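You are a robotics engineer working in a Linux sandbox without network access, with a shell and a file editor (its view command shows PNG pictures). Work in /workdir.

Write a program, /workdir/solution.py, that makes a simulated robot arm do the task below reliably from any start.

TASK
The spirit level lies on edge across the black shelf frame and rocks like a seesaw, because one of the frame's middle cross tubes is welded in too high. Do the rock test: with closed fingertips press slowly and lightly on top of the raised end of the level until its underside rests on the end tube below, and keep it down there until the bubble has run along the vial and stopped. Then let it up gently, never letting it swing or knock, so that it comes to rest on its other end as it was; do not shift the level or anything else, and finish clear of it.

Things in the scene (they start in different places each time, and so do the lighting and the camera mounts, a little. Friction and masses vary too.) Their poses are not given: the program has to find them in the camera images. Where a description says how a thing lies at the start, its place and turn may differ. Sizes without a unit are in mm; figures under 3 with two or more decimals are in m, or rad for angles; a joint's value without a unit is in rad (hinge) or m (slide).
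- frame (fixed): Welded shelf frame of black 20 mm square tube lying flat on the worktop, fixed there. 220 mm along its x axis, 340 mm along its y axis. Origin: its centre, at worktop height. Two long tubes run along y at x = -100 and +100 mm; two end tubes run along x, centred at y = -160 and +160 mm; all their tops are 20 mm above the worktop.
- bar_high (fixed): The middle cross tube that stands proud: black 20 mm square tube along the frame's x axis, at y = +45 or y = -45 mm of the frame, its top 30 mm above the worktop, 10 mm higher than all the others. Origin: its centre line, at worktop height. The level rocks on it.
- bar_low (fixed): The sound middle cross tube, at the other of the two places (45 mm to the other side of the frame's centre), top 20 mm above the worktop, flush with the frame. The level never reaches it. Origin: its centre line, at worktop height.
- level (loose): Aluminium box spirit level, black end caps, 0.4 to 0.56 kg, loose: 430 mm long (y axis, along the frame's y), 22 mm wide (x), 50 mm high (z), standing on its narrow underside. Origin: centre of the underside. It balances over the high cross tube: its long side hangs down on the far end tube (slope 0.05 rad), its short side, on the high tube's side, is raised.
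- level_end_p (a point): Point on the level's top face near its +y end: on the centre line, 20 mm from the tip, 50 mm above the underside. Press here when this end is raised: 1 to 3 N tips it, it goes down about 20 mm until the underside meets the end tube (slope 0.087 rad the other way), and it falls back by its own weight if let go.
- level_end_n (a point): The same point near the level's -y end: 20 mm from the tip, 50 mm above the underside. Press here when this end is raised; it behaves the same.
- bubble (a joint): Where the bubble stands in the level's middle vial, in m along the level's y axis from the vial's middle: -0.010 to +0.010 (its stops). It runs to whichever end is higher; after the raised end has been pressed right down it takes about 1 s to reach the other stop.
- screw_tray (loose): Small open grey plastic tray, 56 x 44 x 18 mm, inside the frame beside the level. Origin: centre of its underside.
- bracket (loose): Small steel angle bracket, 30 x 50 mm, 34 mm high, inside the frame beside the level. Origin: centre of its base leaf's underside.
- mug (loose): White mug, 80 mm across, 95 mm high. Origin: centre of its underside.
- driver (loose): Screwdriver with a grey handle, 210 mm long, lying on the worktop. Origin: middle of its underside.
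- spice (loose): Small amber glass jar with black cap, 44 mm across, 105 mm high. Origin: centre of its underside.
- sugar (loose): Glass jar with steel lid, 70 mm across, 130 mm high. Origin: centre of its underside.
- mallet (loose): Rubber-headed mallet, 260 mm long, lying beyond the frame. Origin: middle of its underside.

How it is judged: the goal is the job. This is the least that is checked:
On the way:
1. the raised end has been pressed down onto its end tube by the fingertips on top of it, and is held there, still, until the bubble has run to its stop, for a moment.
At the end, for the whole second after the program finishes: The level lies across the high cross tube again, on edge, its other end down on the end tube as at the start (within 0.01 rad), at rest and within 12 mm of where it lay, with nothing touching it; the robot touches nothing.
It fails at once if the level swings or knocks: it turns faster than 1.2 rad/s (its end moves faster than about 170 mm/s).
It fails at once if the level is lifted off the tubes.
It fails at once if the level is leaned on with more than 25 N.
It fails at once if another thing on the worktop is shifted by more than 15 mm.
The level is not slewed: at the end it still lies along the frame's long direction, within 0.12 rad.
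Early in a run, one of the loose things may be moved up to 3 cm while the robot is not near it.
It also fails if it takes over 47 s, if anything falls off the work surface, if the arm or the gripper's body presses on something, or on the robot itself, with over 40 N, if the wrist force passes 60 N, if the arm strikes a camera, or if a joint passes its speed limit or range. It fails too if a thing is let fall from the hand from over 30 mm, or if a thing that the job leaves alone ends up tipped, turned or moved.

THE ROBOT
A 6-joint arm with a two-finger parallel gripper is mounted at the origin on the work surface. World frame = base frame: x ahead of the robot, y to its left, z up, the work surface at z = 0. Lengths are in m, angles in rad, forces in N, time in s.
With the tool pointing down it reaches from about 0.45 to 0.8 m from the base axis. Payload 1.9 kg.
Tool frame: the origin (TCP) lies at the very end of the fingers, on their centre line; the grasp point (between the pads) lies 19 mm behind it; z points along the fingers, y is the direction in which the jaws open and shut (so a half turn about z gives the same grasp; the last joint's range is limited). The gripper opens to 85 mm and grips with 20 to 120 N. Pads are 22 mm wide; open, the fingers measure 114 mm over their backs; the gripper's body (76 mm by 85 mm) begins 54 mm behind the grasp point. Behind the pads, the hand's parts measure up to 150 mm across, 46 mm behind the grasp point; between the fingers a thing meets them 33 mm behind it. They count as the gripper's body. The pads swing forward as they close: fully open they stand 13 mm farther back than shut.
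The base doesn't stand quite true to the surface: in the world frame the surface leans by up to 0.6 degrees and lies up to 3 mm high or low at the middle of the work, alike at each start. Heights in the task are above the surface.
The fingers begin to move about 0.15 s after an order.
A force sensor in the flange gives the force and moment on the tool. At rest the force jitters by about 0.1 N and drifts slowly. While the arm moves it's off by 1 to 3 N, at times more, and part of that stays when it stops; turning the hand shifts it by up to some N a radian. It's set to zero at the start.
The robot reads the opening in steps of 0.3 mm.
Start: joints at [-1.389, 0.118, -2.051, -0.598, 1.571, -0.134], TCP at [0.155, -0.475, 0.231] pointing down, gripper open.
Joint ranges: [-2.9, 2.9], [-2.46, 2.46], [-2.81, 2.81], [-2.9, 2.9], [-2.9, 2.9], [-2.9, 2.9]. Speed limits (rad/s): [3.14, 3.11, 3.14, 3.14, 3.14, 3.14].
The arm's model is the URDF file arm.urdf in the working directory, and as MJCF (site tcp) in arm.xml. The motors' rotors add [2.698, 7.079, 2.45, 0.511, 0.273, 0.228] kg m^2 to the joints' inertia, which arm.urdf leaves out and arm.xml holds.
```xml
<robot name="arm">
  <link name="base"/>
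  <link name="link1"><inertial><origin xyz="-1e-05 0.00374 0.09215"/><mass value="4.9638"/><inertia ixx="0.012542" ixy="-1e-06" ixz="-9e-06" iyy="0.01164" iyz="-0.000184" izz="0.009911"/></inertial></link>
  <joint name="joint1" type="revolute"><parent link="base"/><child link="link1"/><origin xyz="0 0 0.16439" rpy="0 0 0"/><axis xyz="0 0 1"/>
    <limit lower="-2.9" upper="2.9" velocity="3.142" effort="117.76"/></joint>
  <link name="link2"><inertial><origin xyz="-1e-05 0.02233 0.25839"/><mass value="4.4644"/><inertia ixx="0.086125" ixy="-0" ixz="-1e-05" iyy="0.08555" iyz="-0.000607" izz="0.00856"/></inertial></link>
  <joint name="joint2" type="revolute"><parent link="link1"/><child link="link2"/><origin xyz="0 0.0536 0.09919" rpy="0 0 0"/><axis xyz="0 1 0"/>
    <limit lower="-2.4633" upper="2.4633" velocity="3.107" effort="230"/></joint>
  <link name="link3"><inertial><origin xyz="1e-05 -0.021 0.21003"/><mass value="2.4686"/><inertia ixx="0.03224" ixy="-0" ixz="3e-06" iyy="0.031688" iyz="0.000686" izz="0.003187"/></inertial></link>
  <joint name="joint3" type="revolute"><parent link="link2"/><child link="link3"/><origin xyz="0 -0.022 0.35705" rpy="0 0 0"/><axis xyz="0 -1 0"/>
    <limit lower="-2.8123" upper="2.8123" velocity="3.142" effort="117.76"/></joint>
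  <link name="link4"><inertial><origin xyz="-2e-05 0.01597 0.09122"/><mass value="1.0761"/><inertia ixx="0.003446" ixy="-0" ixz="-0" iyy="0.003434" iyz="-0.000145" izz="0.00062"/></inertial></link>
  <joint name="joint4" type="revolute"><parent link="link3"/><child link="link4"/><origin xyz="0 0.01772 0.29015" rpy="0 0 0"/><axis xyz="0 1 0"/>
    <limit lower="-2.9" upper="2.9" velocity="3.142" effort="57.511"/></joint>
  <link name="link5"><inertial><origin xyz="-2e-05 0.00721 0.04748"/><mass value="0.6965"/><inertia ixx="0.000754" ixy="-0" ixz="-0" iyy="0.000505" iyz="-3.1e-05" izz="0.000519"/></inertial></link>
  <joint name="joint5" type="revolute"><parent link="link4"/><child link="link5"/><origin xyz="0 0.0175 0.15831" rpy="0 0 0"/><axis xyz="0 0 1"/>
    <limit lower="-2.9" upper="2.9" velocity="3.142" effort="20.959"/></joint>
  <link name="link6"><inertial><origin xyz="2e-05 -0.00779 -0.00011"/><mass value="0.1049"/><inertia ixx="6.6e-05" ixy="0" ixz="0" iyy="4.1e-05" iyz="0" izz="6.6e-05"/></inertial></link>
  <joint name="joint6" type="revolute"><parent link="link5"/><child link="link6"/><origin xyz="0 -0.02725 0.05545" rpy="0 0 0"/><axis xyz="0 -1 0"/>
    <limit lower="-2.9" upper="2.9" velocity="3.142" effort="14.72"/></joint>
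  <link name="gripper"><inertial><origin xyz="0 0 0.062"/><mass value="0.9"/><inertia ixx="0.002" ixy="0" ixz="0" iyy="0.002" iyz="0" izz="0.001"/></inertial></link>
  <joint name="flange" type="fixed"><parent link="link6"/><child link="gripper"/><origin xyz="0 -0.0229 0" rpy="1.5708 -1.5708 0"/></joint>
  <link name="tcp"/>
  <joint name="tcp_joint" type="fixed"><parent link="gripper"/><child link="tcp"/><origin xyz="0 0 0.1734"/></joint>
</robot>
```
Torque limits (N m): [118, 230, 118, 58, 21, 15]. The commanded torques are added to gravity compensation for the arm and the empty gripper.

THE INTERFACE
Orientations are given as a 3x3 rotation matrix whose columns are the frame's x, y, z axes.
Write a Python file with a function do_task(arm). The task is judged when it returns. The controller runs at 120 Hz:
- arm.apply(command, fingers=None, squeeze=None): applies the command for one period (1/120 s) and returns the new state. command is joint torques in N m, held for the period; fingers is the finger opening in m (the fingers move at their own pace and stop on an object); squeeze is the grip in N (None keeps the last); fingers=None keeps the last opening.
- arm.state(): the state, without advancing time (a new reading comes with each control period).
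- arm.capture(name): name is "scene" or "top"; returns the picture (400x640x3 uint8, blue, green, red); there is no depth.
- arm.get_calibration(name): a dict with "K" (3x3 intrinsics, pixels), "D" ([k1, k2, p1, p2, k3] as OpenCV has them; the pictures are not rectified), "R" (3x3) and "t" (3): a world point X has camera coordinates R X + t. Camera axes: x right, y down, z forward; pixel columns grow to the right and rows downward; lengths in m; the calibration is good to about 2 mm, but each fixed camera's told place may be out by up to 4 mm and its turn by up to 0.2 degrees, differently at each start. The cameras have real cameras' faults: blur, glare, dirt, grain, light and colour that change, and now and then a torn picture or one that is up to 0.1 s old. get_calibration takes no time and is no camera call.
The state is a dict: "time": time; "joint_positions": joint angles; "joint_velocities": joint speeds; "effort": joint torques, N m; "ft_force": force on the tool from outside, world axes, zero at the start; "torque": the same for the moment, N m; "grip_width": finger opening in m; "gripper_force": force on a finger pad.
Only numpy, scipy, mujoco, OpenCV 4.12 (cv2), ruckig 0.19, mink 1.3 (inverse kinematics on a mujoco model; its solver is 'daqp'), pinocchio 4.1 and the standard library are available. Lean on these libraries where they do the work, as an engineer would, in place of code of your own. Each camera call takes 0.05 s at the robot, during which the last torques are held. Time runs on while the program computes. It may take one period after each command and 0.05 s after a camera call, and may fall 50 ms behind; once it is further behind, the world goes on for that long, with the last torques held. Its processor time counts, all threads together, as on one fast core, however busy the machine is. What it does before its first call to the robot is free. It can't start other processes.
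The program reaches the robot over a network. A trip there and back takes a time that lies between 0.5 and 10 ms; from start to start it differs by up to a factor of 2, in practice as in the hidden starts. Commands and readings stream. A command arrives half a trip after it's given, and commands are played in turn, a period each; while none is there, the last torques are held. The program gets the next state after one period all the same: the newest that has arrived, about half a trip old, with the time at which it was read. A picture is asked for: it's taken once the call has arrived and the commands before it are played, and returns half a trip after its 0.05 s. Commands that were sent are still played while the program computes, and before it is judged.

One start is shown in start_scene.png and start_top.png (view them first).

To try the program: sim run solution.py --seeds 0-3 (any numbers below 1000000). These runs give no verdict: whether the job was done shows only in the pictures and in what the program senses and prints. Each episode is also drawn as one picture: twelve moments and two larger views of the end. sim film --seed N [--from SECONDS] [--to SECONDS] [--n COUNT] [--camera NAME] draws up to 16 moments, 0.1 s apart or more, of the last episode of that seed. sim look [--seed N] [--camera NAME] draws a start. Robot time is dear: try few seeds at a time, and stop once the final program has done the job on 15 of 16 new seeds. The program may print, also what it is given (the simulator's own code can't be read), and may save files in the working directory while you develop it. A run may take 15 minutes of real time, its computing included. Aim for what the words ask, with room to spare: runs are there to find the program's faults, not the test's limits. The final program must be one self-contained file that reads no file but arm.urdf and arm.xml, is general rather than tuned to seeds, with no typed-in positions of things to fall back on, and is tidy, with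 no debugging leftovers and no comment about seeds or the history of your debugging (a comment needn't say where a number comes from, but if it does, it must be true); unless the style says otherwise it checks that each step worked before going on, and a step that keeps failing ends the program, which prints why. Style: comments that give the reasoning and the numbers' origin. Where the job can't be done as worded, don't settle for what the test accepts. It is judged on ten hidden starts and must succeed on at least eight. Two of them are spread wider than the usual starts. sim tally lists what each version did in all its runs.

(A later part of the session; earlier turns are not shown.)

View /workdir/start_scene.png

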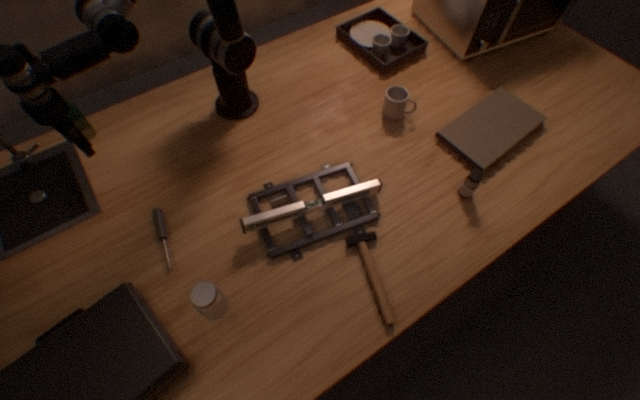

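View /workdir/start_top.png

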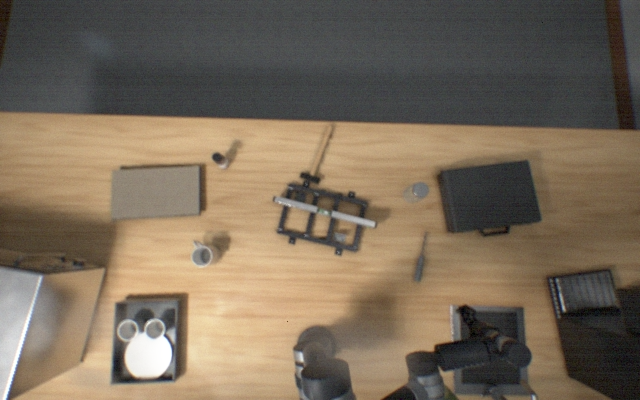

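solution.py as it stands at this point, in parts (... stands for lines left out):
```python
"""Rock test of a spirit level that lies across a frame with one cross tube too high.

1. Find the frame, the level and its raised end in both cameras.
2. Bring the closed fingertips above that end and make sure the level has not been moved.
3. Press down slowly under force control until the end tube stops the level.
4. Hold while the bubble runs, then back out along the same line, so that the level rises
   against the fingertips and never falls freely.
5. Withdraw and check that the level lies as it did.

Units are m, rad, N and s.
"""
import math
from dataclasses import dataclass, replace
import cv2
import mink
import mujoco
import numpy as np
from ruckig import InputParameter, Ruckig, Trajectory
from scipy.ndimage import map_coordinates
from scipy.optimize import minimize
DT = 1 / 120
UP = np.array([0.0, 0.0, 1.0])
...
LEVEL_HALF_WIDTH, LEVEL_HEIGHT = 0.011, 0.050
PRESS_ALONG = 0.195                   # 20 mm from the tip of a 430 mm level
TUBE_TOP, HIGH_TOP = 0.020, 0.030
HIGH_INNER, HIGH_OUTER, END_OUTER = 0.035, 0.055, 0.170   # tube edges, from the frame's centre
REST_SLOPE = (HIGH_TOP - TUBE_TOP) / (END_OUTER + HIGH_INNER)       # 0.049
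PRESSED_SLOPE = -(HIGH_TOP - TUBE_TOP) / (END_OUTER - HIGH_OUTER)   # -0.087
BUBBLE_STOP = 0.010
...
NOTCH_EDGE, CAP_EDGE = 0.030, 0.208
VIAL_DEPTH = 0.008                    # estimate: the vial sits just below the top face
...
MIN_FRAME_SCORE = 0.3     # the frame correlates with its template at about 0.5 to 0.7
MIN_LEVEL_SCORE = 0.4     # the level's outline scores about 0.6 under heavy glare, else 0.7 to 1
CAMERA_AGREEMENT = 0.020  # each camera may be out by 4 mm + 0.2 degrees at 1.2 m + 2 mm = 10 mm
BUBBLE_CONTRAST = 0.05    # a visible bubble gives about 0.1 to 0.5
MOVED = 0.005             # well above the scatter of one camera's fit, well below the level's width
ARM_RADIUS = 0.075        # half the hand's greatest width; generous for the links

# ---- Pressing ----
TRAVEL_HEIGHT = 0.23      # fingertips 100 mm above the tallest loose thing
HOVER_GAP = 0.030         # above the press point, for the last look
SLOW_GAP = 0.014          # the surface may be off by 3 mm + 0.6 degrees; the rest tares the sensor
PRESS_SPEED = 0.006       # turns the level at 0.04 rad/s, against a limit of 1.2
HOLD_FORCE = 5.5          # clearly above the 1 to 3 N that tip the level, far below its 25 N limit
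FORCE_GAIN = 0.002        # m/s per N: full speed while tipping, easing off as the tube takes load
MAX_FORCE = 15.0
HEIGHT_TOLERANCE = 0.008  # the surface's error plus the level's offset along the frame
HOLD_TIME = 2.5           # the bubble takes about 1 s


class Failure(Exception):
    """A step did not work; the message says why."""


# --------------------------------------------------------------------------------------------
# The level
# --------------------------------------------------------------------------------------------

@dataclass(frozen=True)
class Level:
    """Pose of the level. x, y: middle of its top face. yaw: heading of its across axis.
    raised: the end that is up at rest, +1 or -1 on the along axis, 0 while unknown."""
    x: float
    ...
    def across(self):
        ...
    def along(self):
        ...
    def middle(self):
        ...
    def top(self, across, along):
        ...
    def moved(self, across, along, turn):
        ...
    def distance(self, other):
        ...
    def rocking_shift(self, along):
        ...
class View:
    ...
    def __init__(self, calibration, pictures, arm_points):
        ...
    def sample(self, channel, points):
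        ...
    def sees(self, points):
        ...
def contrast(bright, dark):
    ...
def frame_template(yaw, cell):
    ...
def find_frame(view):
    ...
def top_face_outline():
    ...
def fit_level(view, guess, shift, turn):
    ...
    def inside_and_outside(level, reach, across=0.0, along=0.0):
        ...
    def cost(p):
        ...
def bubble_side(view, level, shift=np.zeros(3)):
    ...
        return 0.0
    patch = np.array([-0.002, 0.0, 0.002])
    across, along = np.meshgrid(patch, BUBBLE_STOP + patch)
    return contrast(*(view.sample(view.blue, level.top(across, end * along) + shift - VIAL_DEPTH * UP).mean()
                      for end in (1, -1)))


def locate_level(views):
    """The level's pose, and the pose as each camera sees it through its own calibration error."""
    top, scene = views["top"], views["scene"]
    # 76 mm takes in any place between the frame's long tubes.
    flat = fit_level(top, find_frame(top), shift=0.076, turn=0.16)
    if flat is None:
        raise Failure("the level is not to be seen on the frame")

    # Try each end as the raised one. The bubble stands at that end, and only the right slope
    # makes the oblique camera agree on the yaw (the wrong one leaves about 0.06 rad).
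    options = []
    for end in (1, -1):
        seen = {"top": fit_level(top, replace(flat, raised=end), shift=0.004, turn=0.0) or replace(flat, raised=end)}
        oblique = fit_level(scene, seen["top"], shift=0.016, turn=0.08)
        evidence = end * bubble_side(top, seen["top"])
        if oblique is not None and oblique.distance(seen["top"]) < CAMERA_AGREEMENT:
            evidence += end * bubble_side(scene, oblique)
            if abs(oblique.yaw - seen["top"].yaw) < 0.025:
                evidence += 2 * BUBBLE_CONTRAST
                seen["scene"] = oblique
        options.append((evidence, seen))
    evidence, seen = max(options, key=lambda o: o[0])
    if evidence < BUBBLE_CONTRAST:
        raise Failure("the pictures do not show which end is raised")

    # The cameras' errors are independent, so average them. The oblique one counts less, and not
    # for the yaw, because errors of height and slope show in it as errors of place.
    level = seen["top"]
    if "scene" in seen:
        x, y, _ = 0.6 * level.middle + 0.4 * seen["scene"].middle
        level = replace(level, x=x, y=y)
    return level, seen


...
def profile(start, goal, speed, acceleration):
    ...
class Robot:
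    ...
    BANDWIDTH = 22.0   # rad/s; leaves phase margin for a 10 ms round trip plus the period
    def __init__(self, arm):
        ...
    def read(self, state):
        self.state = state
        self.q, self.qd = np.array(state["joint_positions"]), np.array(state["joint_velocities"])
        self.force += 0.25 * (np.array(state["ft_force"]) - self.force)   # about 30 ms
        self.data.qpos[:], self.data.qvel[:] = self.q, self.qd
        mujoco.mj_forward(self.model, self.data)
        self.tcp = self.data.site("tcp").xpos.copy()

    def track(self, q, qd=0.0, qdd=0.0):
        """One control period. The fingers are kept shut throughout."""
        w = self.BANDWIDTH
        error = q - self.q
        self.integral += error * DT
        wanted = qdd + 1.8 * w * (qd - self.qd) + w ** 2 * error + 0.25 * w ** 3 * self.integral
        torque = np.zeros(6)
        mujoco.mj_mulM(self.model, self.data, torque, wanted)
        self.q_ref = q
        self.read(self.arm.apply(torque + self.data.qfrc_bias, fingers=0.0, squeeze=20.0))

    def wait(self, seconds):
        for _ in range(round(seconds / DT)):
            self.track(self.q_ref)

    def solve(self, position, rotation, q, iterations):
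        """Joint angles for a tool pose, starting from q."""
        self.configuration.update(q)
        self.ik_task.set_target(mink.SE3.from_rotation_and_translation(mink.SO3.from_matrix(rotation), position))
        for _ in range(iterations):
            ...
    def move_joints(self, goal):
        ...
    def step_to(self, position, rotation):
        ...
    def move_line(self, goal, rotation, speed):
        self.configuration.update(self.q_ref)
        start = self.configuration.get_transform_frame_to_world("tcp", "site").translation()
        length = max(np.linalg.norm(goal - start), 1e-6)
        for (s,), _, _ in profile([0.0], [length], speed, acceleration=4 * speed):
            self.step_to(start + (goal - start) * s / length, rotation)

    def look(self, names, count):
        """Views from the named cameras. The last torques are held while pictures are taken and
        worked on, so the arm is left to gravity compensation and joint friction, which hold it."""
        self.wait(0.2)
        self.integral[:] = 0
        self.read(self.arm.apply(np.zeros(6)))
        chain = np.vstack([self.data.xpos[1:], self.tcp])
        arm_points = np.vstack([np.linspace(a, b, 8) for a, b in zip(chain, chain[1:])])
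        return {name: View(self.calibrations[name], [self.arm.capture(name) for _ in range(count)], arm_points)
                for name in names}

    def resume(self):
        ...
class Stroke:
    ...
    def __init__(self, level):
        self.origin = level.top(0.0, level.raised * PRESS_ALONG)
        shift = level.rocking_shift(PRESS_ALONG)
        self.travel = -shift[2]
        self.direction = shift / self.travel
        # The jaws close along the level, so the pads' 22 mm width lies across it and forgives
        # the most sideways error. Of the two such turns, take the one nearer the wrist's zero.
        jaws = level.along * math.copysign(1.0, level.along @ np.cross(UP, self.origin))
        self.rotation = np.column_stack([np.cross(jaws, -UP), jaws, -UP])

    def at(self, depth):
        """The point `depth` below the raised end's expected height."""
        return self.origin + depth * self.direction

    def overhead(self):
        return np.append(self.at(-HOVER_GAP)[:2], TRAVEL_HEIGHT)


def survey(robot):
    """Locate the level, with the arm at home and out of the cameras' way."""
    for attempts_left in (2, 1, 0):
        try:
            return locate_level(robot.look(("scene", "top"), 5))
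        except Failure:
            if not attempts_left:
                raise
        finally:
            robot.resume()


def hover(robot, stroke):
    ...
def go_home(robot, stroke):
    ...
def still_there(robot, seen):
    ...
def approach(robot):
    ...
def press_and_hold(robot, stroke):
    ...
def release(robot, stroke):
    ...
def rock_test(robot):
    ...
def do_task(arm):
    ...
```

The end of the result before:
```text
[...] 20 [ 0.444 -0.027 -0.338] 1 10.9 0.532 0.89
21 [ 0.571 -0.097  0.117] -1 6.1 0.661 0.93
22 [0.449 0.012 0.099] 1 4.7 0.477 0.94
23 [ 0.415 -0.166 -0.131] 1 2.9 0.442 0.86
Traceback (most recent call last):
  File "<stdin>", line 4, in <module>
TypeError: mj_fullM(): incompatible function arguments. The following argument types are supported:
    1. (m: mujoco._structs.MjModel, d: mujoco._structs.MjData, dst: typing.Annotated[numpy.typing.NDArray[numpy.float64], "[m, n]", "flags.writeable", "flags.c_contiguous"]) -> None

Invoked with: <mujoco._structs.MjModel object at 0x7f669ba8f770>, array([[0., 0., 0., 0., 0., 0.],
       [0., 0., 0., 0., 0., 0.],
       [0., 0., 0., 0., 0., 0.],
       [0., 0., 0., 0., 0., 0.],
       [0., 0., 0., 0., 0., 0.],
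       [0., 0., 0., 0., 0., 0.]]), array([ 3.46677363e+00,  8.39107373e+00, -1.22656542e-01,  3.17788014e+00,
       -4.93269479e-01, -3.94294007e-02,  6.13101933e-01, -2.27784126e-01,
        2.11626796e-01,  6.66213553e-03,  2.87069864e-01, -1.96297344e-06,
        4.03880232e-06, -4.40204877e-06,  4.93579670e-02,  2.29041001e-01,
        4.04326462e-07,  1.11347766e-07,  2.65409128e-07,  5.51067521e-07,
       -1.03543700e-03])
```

```bash
cd /workdir; sed -i 's/level.along @ np.cross(UP, self.origin))/level.along @ np.cross(self.origin, UP))/' solution.py
cat > tail.py <<'E'

import os
_LOG=[];_EX={}
_read=Robot.read
def _r(self,s):
    _read(self,s)
    qr=getattr(self,'q_ref',self.q)
    _LOG.append(np.r_[s['time'],self.q,qr,self.qd,s['ft_force'],s['torque'],self.tcp,s['effort'],s['grip_width'],self.integral])
Robot.read=_r
def _h(self):
    _EX['hold_t']=self.state['time']
    for n in ('top','scene'):
        _EX[n]=np.array([self.arm.capture(n)])
        for k in 'KDRt': _EX[n+'_'+k]=np.array(self.calibrations[n][k])
        self.wait(.3)
Robot.dev_hold=_h
_dt=do_task
def do_task(arm):
    try: _dt(arm)
    finally: np.savez('logs/l%03d.npz'%len(os.listdir('logs')),log=np.array(_LOG),**_EX)
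E
mkdir -p logs; cat solution.py tail.py > dev.py; sim run dev.py --seeds 0; ls pics
cat > /tmp/p.py <<'E'
import numpy as np,sys,cv2,mujoco
m=mujoco.MjModel.from_xml_path('/workdir/arm.xml');d=mujoco.MjData(m)
L=np.load(sys.argv[1])['log']; t0,t1=(float(a) for a in sys.argv[2:4]) if len(sys.argv)>2 else (0,99)
L=L[(L[:,0]>=t0)&(L[:,0]<=t1)]; t=L[:,0]
def fk(q): d.qpos[:]=q; mujoco.mj_kinematics(m,d); return d.site('tcp').xpos.copy()
ref=np.array([fk(q) for q in L[:,7:13]]); p=L[:,25:28]
P=[('z mm',np.c_[p[:,2],ref[:,2]]*1e3),('err mm',(p-ref)*1e3),('F',L[:,19:22]),('vz',np.gradient(p,axis=0)*120e3),('qerr mrad',(L[:,1:7]-L[:,7:13])*1e3)]
im=np.full((260*len(P),1500,3),255,np.uint8); C=[(0,0,255),(0,160,0),(255,0,0),(0,160,200),(200,0,200),(0,0,0)]
for k,(n,Y) in enumerate(P):
    lo,hi=Y.min(),Y.max(); f=lambda y:260*k+245-(y-lo)/(hi-lo+1e-9)*225; g=lambda x:70+(x-t[0])/(t[-1]-t[0])*1420
    for y in np.linspace(lo,hi,6): cv2.line(im,(70,int(f(y))),(1490,int(f(y))),(220,)*3); cv2.putText(im,'%.1f'%y,(2,int(f(y))),0,.45,(0,0,0))
    for x in np.arange(np.ceil(t[0]),t[-1]): cv2.line(im,(int(g(x)),260*k+20),(int(g(x)),260*k+245),(220,)*3); cv2.putText(im,'%d'%x,(int(g(x)),260*k+258),0,.4,(0,0,0))
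    cv2.putText(im,n,(80,260*k+18),0,.6,(0,0,0))
    for j in range(Y.shape[1]): cv2.polylines(im,[np.c_[g(t),f(Y[:,j])].astype(np.int32)],False,C[j],1,cv2.LINE_AA)
cv2.imwrite(sys.argv[4] if len(sys.argv)>4 else '/tmp/p.png',im)
E
python /tmp/p.py logs/l000.npz
```

View /tmp/p.png

```text
seed 0: ran (27.74 s, 1.35 s of it while the program computed)
  peaks (forces smoothed over 0.04 s; joint_speed as a share of its limit): {'wrist_N': 10.06, 'joint_speed': 0.38}
  printed:
    Level(x=np.float64(0.4798235270975262), y=np.float64(-0.20554203696495546), yaw=np.float64(0.1754360584943255), raised=1) {'top': Level(x=np.float64(0.483308520170388), y=np.float64(-0.20505429322782806), yaw=np.float64(0.1754360584943255), raised=1), 'scene': Level(x=np.float64(0.4745960374882336), y=np.float64(-0.20627365257064653), yaw=np.float64(0.17810952724721127), raised=1)}
    0.017800509405689818 0.019978791092258745 0.018479427687610073 5.305376521449891
    Level(x=np.float64(0.4797925333401462), y=np.float64(-0.2054315484227468), yaw=np.float64(0.17560936262323287), raised=1) 0.00012275578256627434
seed 0 drawn, picture: /workdir/pics/film_25_0.png
1 run
film_25_0.png
```

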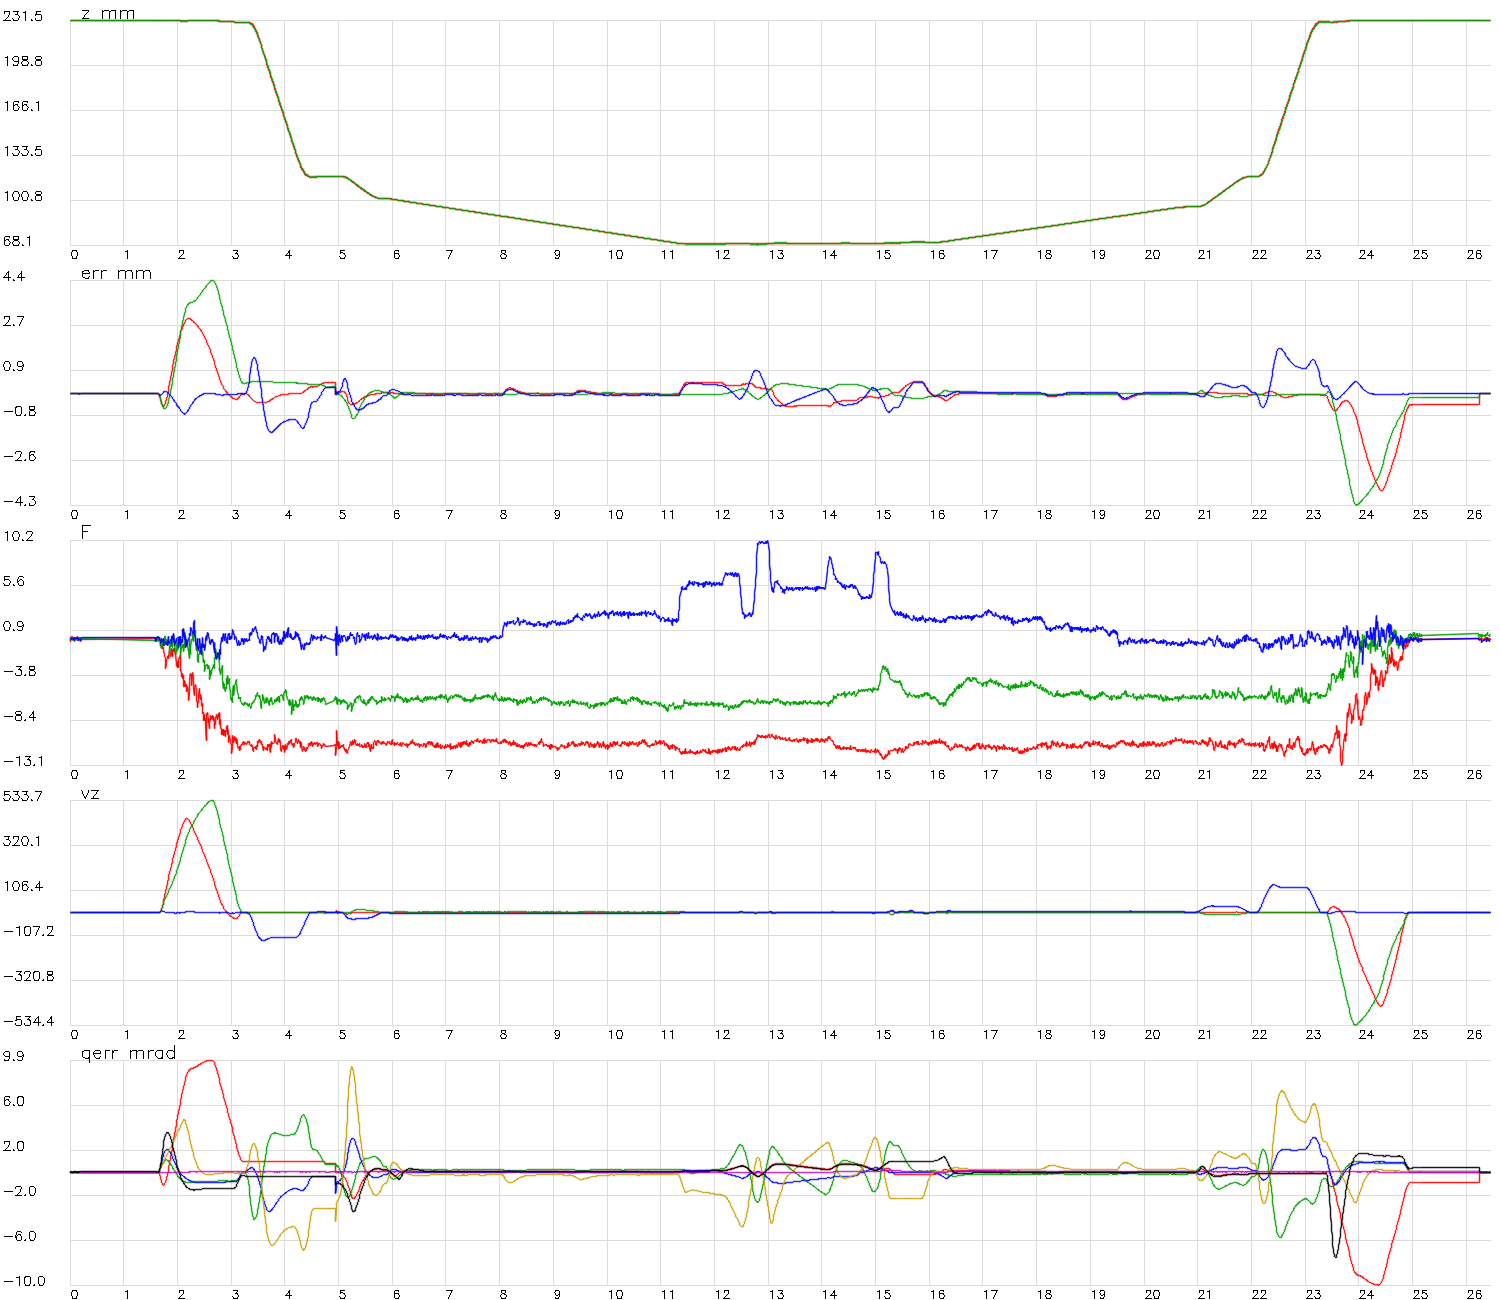

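View /workdir/pics/film_25_0.png

```bash
cd /workdir; python -c "
import numpy as np,cv2
d=np.load('logs/l000.npz')
cv2.imwrite('/tmp/h.png',np.hstack([cv2.resize(d['top'][0][120:320,250:450],None,fx=4,fy=4,interpolation=2),cv2.resize(d['scene'][0][100:300,160:360],None,fx=4,fy=4,interpolation=2)]))"; python /tmp/p.py logs/l000.npz 5.5 21
```

View /tmp/h.png

View /tmp/p.png

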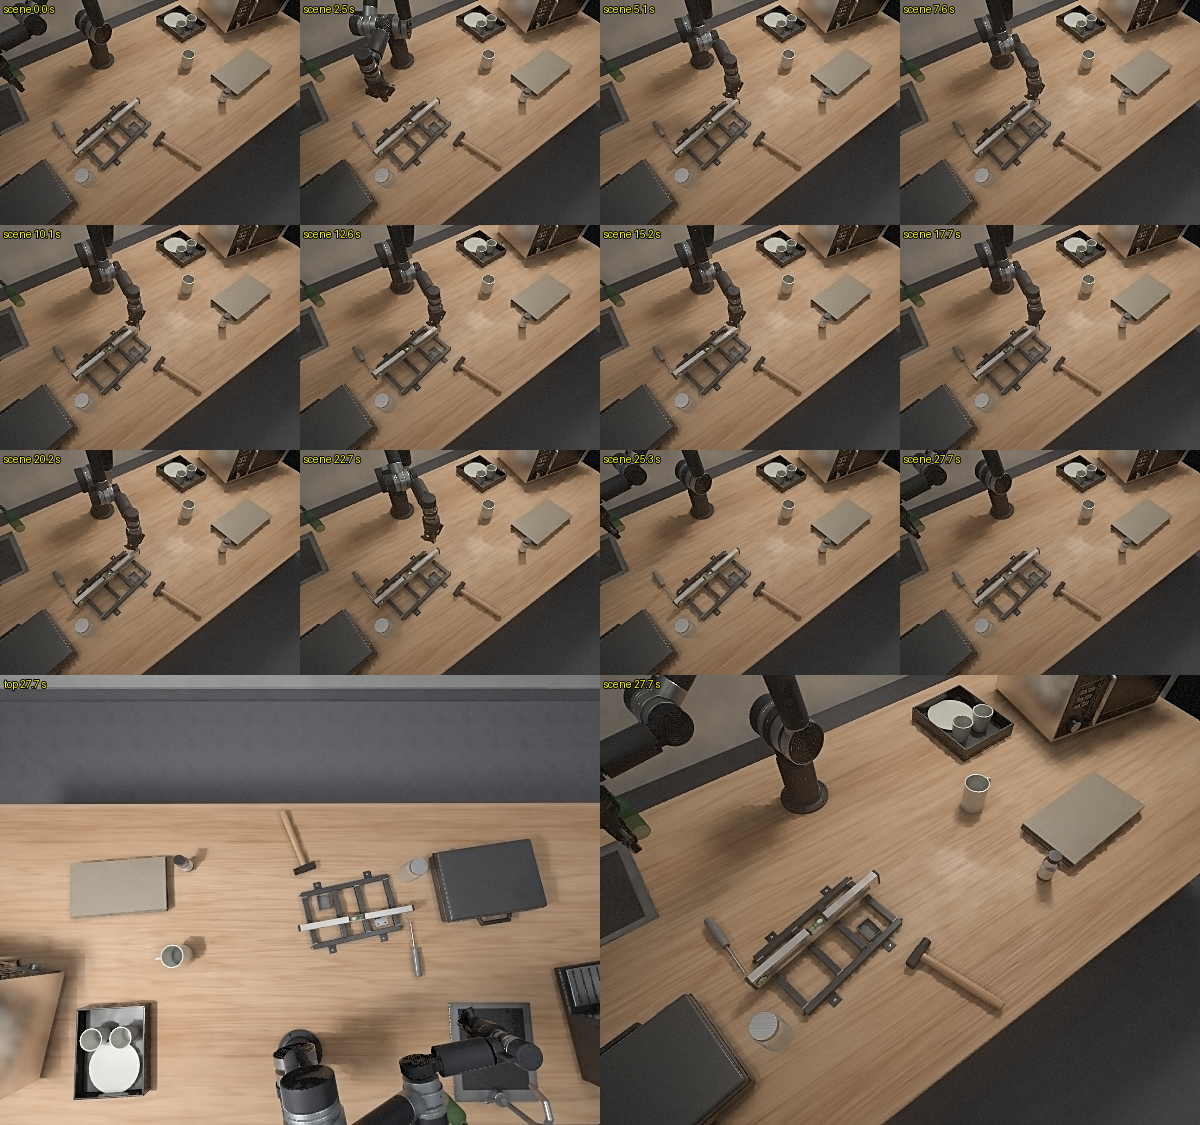

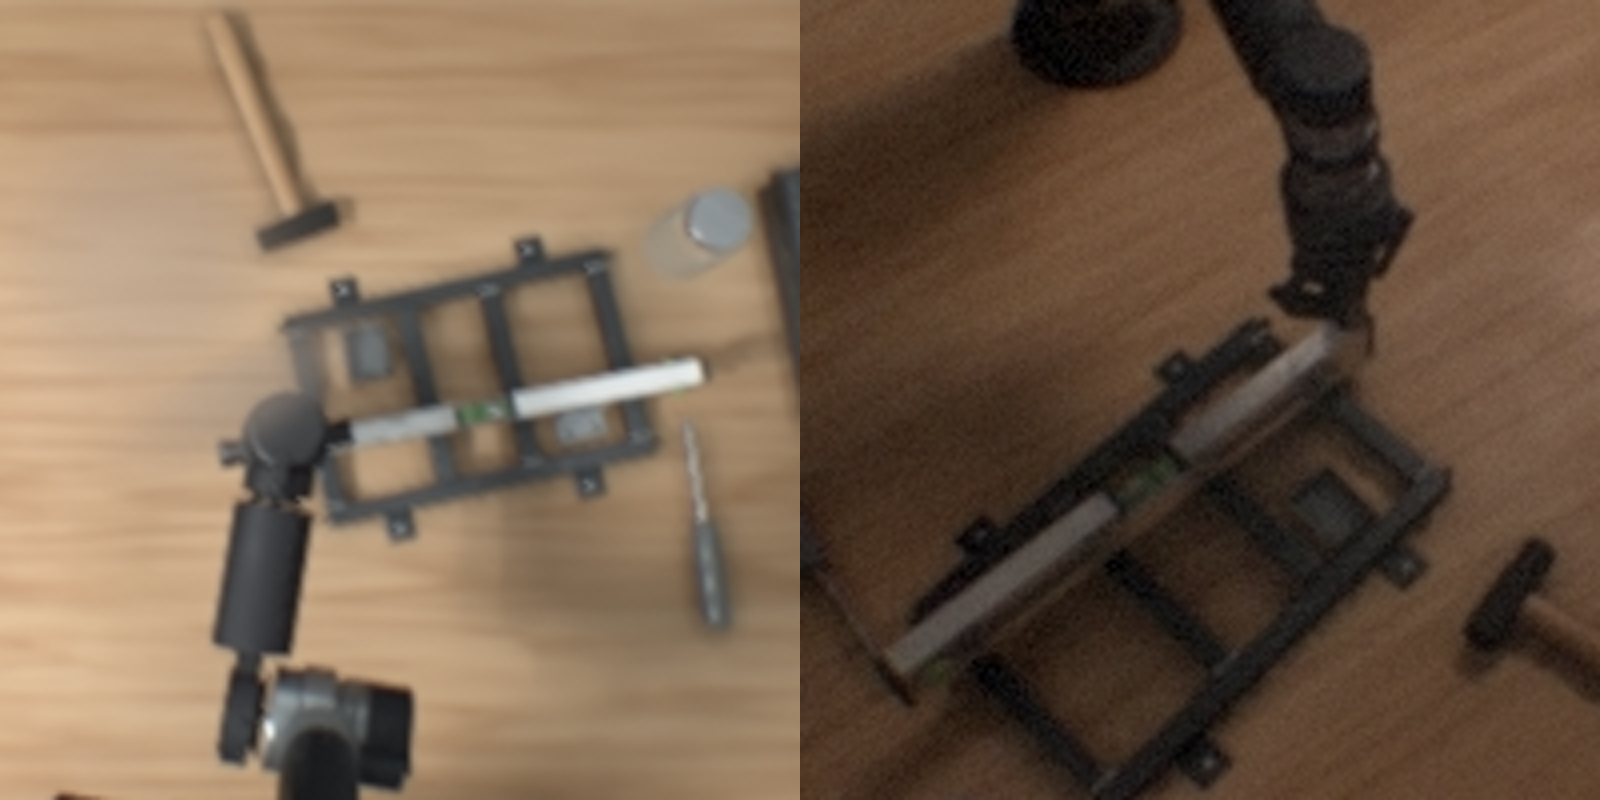

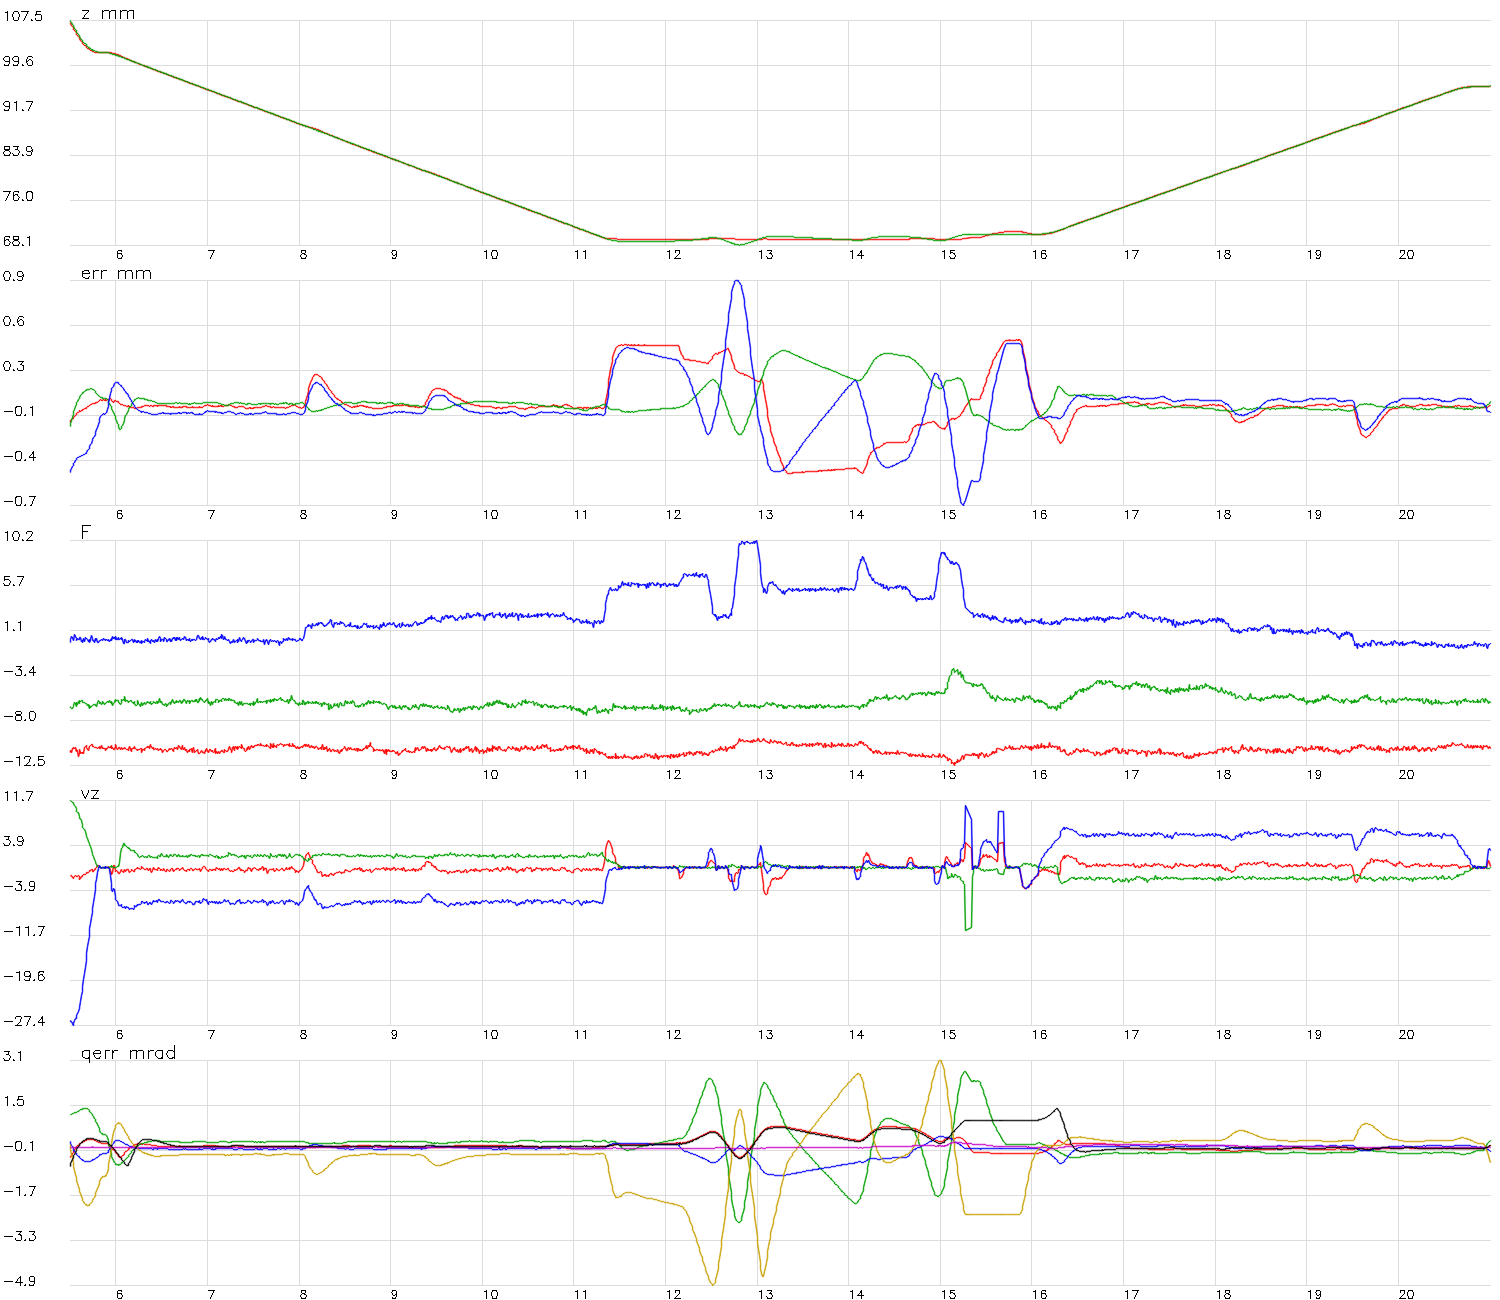

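```bash
cd /workdir; python - <<'E'
s=open('solution.py').read()
def rep(a,b):
    global s
    assert s.count(a)==1,a
    s=s.replace(a,b)
def between(a,b,new):
    global s
    i=s.index(a); j=s.index(b,i) if b else len(s)
    s=s[:i]+new+s[j:]
rep("3. Press down slowly under force control until the end tube stops the level.","3. Press down slowly until the force shows that the end tube has stopped the level.")
between("PRESS_SPEED =","\n\nclass Failure",'''HEIGHT_TOLERANCE = 0.008  # the surface's error plus the level's offset along the frame
PRESS_SPEED = 0.007       # turns the level at 0.05 rad/s, against a limit of 1.2
CREEP_SPEED = 0.001       # takes up slack if the force sags during the hold
TIPPING_FORCE = 0.5       # half the least force that tips the level
SEATED_FORCE = 4.0        # clearly above the 1 to 3 N that tip the level: the end tube bears load
STOP_FORCE = 5.0          # a little more, so that the hold starts with some to spare
MAX_FORCE = 15.0          # well short of the 25 N the level may be leaned on with
HOLD_TIME = 2.5           # the bubble takes about 1 s
MAX_SHIFT = 0.012         # how far the level may end up from where it lay
LATEST_RETRY = 23.0       # a whole attempt takes about 23 s of the 47 allowed
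''')
rep('''    """A step did not work; the message says why."""
''','''    """A step did not work; the message says why."""


class LowEnd(Failure):
    """The end that was pressed was already down."""
''')
rep('''def locate_level(views):
    """The level's pose, and the pose as each camera sees it through its own calibration error."""''',
'''def locate_level(views, ends):
    """The level's pose, and the pose as each camera sees it through its own calibration error.
    `ends` are the ends that may be the raised one."""''')
between("    options = []\n","    # The cameras' errors are",'''    options = []
    for end in ends:
        sloped = replace(flat, raised=end)
        seen = {"top": fit_level(top, sloped, shift=0.004, turn=0.0) or sloped}
        oblique = fit_level(scene, seen["top"], shift=0.016, turn=0.08)
        evidence = end * bubble_side(top, seen["top"])
        if oblique is not None and oblique.distance(seen["top"]) < CAMERA_AGREEMENT:
            evidence += end * bubble_side(scene, oblique)
            if abs(oblique.yaw - seen["top"].yaw) < 0.025:
                evidence += 2 * BUBBLE_CONTRAST
                seen["scene"] = oblique
        options.append((evidence, seen))
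    _, seen = max(options, key=lambda o: o[0])

''')
rep('''    def track(self, q, qd=0.0, qdd=0.0):''','''    def track(self, q, qd=0.0, qdd=0.0, integrate=True):''')
rep('''        self.integral += error * DT
''','''        if integrate:
            self.integral += error * DT
''')
rep('''    def wait(self, seconds):
        for _ in range(round(seconds / DT)):
            self.track(self.q_ref)
''','''    def stand(self):
        """One period at rest. The integrator is frozen, or it would hunt against joint friction."""
        self.track(self.q_ref, integrate=False)
''')
between("    def look(self","\n\n# ------",'''    def relax(self):
        """Come to rest and leave the arm to gravity compensation and joint friction, which hold
        it. The last torques stay on during pictures and long computations; zero is the safe one."""
        for _ in range(round(0.2 / DT)):
            self.stand()
        self.integral[:] = 0
        self.read(self.arm.apply(np.zeros(6)))
        self.q_ref = self.q.copy()

    def look(self, names, count):
        """Views from the named cameras, of `count` pictures each. The arm must be at rest."""
        chain = np.vstack([self.data.xpos[1:], self.tcp])
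        arm_points = np.vstack([np.linspace(a, b, 8) for a, b in zip(chain, chain[1:])])
        pictures = {name: [self.arm.capture(name) for _ in range(count)] for name in names}
        return {name: View(self.calibrations[name], pictures[name], arm_points) for name in names}
''')
between("def survey(",None,'''def survey(robot, ends=(1, -1)):
    """Locate the level, with the arm at home and out of the cameras' way."""
    for tries_left in (2, 1, 0):
        robot.relax()
        try:
            return locate_level(robot.look(("scene", "top"), 5), ends)
        except Failure:
            if not tries_left:
                raise


def hover(robot, stroke):
    # Turning the base towards the goal first keeps the solver in the arm's present posture.
    posture = robot.home.copy()
    posture[0], posture[5] = math.atan2(stroke.origin[1], stroke.origin[0]), 0.0
    goal = robot.solve(stroke.overhead(), stroke.rotation, posture, 30)
    # Make sure that the bottom of the stroke is in reach too, before setting out.
    robot.solve(stroke.at(stroke.travel + HEIGHT_TOLERANCE), stroke.rotation, goal, 10)
    robot.move_joints(goal)
    robot.move_line(stroke.at(-HOVER_GAP), stroke.rotation, speed=0.12)


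def go_home(robot, stroke):
    robot.move_line(stroke.overhead(), stroke.rotation, speed=0.12)
    robot.move_joints(robot.home)


def still_there(robot, seen):
    """Whether the part of the level that the arm leaves in view is where it was."""
    robot.relax()
    now = fit_level(robot.look(("top",), 3)["top"], seen["top"], shift=0.036, turn=0.06)
    return now is not None and now.distance(seen["top"]) < MOVED


def approach(robot, ends):
    """Hover over the raised end. A loose thing may be moved while the robot is away from it, so
    the level is checked again from close by, and surveyed afresh if in doubt."""
    previous = None
    for _ in range(3):
        level, seen = survey(robot, ends)
        stroke = Stroke(level)
        hover(robot, stroke)
        # Two clear surveys that agree outweigh a look past the arm.
        if (previous and level.distance(previous) < MOVED) or still_there(robot, seen):
            return level, seen, stroke
        print("The level may have been moved: looking again.")
        previous = level
        go_home(robot, stroke)
    raise Failure("the level is not in the same place from one look to the next")


class Press:
    """One press along a stroke: down, hold, up."""

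    def __init__(self, robot, stroke):
        self.robot, self.stroke = robot, stroke
        self.depth = -SLOW_GAP
        self.tare = 0.0

    def force(self):
        force = self.robot.force[2] - self.tare
        if force > MAX_FORCE:
            raise Failure(f"the press met {force:.0f} N")
        return force

    def advance(self, speed):
        self.depth += speed * DT
        if self.depth > self.stroke.travel + HEIGHT_TOLERANCE:
            raise Failure("nothing stopped the fingertips at the end tube's height")
        self.robot.step_to(self.stroke.at(self.depth), self.stroke.rotation)

    def down(self):
        """Descend until the end tube stops the level, and check that it tipped on the way."""
        if self.robot.state["grip_width"] > 0.003:
            raise Failure("the fingers did not close")
        self.robot.move_line(self.stroke.at(self.depth), self.stroke.rotation, speed=0.03)
        # The sensor's offset depends on motion, so it is tared on the way, before any contact.
        free_air = []
        while self.depth < -HEIGHT_TOLERANCE:
            self.advance(PRESS_SPEED)
            free_air.append(self.robot.force[2])
        self.tare = np.median(free_air)

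        record = []
        while self.force() < STOP_FORCE:
            self.advance(PRESS_SPEED)
            record.append((self.depth, self.force()))
        if self.depth < self.stroke.travel - HEIGHT_TOLERANCE:
            raise Failure("the fingertips were stopped above the end tube's height")
        # The low end's top is at the same height as the pressed end's. What tells them apart is
        # the level's weight on the fingertips over the last millimetres before the stop.
        tipping = np.median([force for depth, force in record if 0.003 < self.depth - depth < 0.010])
        if tipping < TIPPING_FORCE:
            raise LowEnd("this end did not rock")
        print(f"The end went down under {tipping:.1f} N and stopped at {1000 * self.robot.tcp[2]:.1f} mm "
              f"(expected {1000 * self.stroke.at(self.stroke.travel)[2]:.1f}).")

    def hold(self):
        """Keep the end seated for HOLD_TIME without a break. The fingertips never back off."""
        seated = []
        for _ in range(round(3 * HOLD_TIME / DT)):
            force = self.force()
            if force < SEATED_FORCE:
                seated.clear()
                self.advance(CREEP_SPEED)
            else:
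                seated.append(force)
                self.robot.stand()
            if len(seated) * DT >= HOLD_TIME:
                print(f"Held for {HOLD_TIME} s with {min(seated):.1f} to {max(seated):.1f} N.")
                return
        raise Failure("the end would not stay seated on its tube")

    def up(self):
        """As slowly as down, until the level must have come to rest; then a little faster."""
        if self.depth > -HEIGHT_TOLERANCE:
            self.robot.move_line(self.stroke.at(-HEIGHT_TOLERANCE), self.stroke.rotation, PRESS_SPEED)
        self.robot.move_line(self.stroke.at(-HOVER_GAP), self.stroke.rotation, speed=0.03)


def check_bubble(robot, seen):
    """With the end held down, the bubble must stand at the stop away from the fingertips."""
    views = robot.look(seen, 3)
    far = sum(-level.raised * bubble_side(views[name], level, level.rocking_shift(0.0))
              for name, level in seen.items())
    if far < -BUBBLE_CONTRAST:
        raise Failure("the bubble has not run along the vial")
    if far > BUBBLE_CONTRAST:
        print(f"The bubble has run to its far stop (contrast {far:.2f}).")
    else:
        print("The bubble cannot be made out; going by the time held.")


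def check_result(robot, before):
    after, _ = survey(robot)
    shift = after.distance(before)
    if after.raised != before.raised:
        raise Failure("the level has not come back onto its other end")
    if shift > MAX_SHIFT:
        raise Failure(f"the level has shifted by {1000 * shift:.0f} mm")
    print(f"Done: the level lies on its other end again, {1000 * shift:.1f} mm from where it lay.")


def rock_test(robot):
    ends = (1, -1)
    for tries_left in (1, 0):
        level, seen, stroke = approach(robot, ends)
        press, failure = Press(robot, stroke), None
        try:
            press.down()
            press.hold()
            check_bubble(robot, seen)
        except Failure as error:
            failure = error
        # Whatever happened, the level is let up gently.
        press.up()
        go_home(robot, stroke)
        if failure is None:
            check_result(robot, level)
            return
        if not tries_left or robot.state["time"] > LATEST_RETRY:
            raise failure
        print(f"Trying again: {failure}.")
        if isinstance(failure, LowEnd):
            ends = (-level.raised,)


def do_task(arm):
    robot = Robot(arm)
    try:
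        rock_test(robot)
    except Failure as failure:
        print(f"Stopped: {failure}.")
    robot.relax()
''')
open('solution.py','w').write(s)
t=open('tail.py').read()
i=t.index('def _h');j=t.index('_dt=')
open('tail.py','w').write(t[:i]+'''_ss=still_there
def still_there(robot,seen):
    robot.relax(); v=robot.look(("top",), 3)["top"]; p,_=top_face_outline()
    now=fit_level(v, seen["top"], shift=0.036, turn=0.06)
    print('still',v.sees(seen['top'].top(*p.T)).mean().round(2), now and round(now.distance(seen['top'])*1e3,1),seen['top'].raised)
    return now is not None and now.distance(seen["top"]) < MOVED
'''+t[j:])
E
cat solution.py tail.py > dev.py; sim run dev.py --seeds 1,18,21,4 || sim run dev.py --seeds 18-21; ls logs
```

```text
seed 1: ran (24.44 s, 1.27 s of it while the program computed)
  peaks (forces smoothed over 0.04 s; joint_speed as a share of its limit): {'wrist_N': 5.83, 'joint_speed': 0.38}
  printed:
    still 0.74 1.2 -1
    The end went down under 1.3 N and stopped at 67.1 mm (expected 67.8).
    Held for 2.5 s with 5.2 to 6.0 N.
    The bubble has run to its far stop (contrast 0.43).
    Done: the level lies on its other end again, 0.2 mm from where it lay.
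seed 18: ran (25.2 s, 1.28 s of it while the program computed)
  peaks (forces smoothed over 0.04 s; joint_speed as a share of its limit): {'wrist_N': 5.42, 'joint_speed': 0.38}
  printed:
    still 0.74 1.2 1
    The end went down under 1.6 N and stopped at 69.7 mm (expected 67.8).
    Held for 2.5 s with 4.5 to 5.6 N.
    The bubble has run to its far stop (contrast 0.44).
    Done: the level lies on its other end again, 0.1 mm from where it lay.
seed 21: ran (24.33 s, 1.37 s of it while the program computed)
  peaks (forces smoothed over 0.04 s; joint_speed as a share of its limit): {'wrist_N': 5.38, 'joint_speed': 0.38}
  printed:
    still 0.74 1.5 -1
    The end went down under 1.4 N and stopped at 68.4 mm (expected 67.8).
    Held for 2.5 s with 4.6 to 5.4 N.
    The bubble has run to its far stop (contrast 0.53).
    Done: the level lies on its other end again, 0.1 mm from where it lay.
seed 4: ran (24.25 s, 1.49 s of it while the program computed)
  peaks (forces smoothed over 0.04 s; joint_speed as a share of its limit): {'wrist_N': 5.19, 'joint_speed': 0.38}
  printed:
    still 0.74 1.4 -1
    The end went down under 2.4 N and stopped at 68.5 mm (expected 67.8).
    Held for 2.5 s with 4.2 to 5.4 N.
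    The bubble has run to its far stop (contrast 0.46).
    Done: the level lies on its other end again, 0.1 mm from where it lay.
seed 1 drawn, picture: /workdir/pics/film_29_1.png
seed 4 drawn, picture: /workdir/pics/film_29_4.png
seed 18 drawn, picture: /workdir/pics/film_29_18.png
seed 21 drawn, picture: /workdir/pics/film_29_21.png
4 run
l000.npz
l001.npz
l002.npz
l003.npz
l004.npz
```

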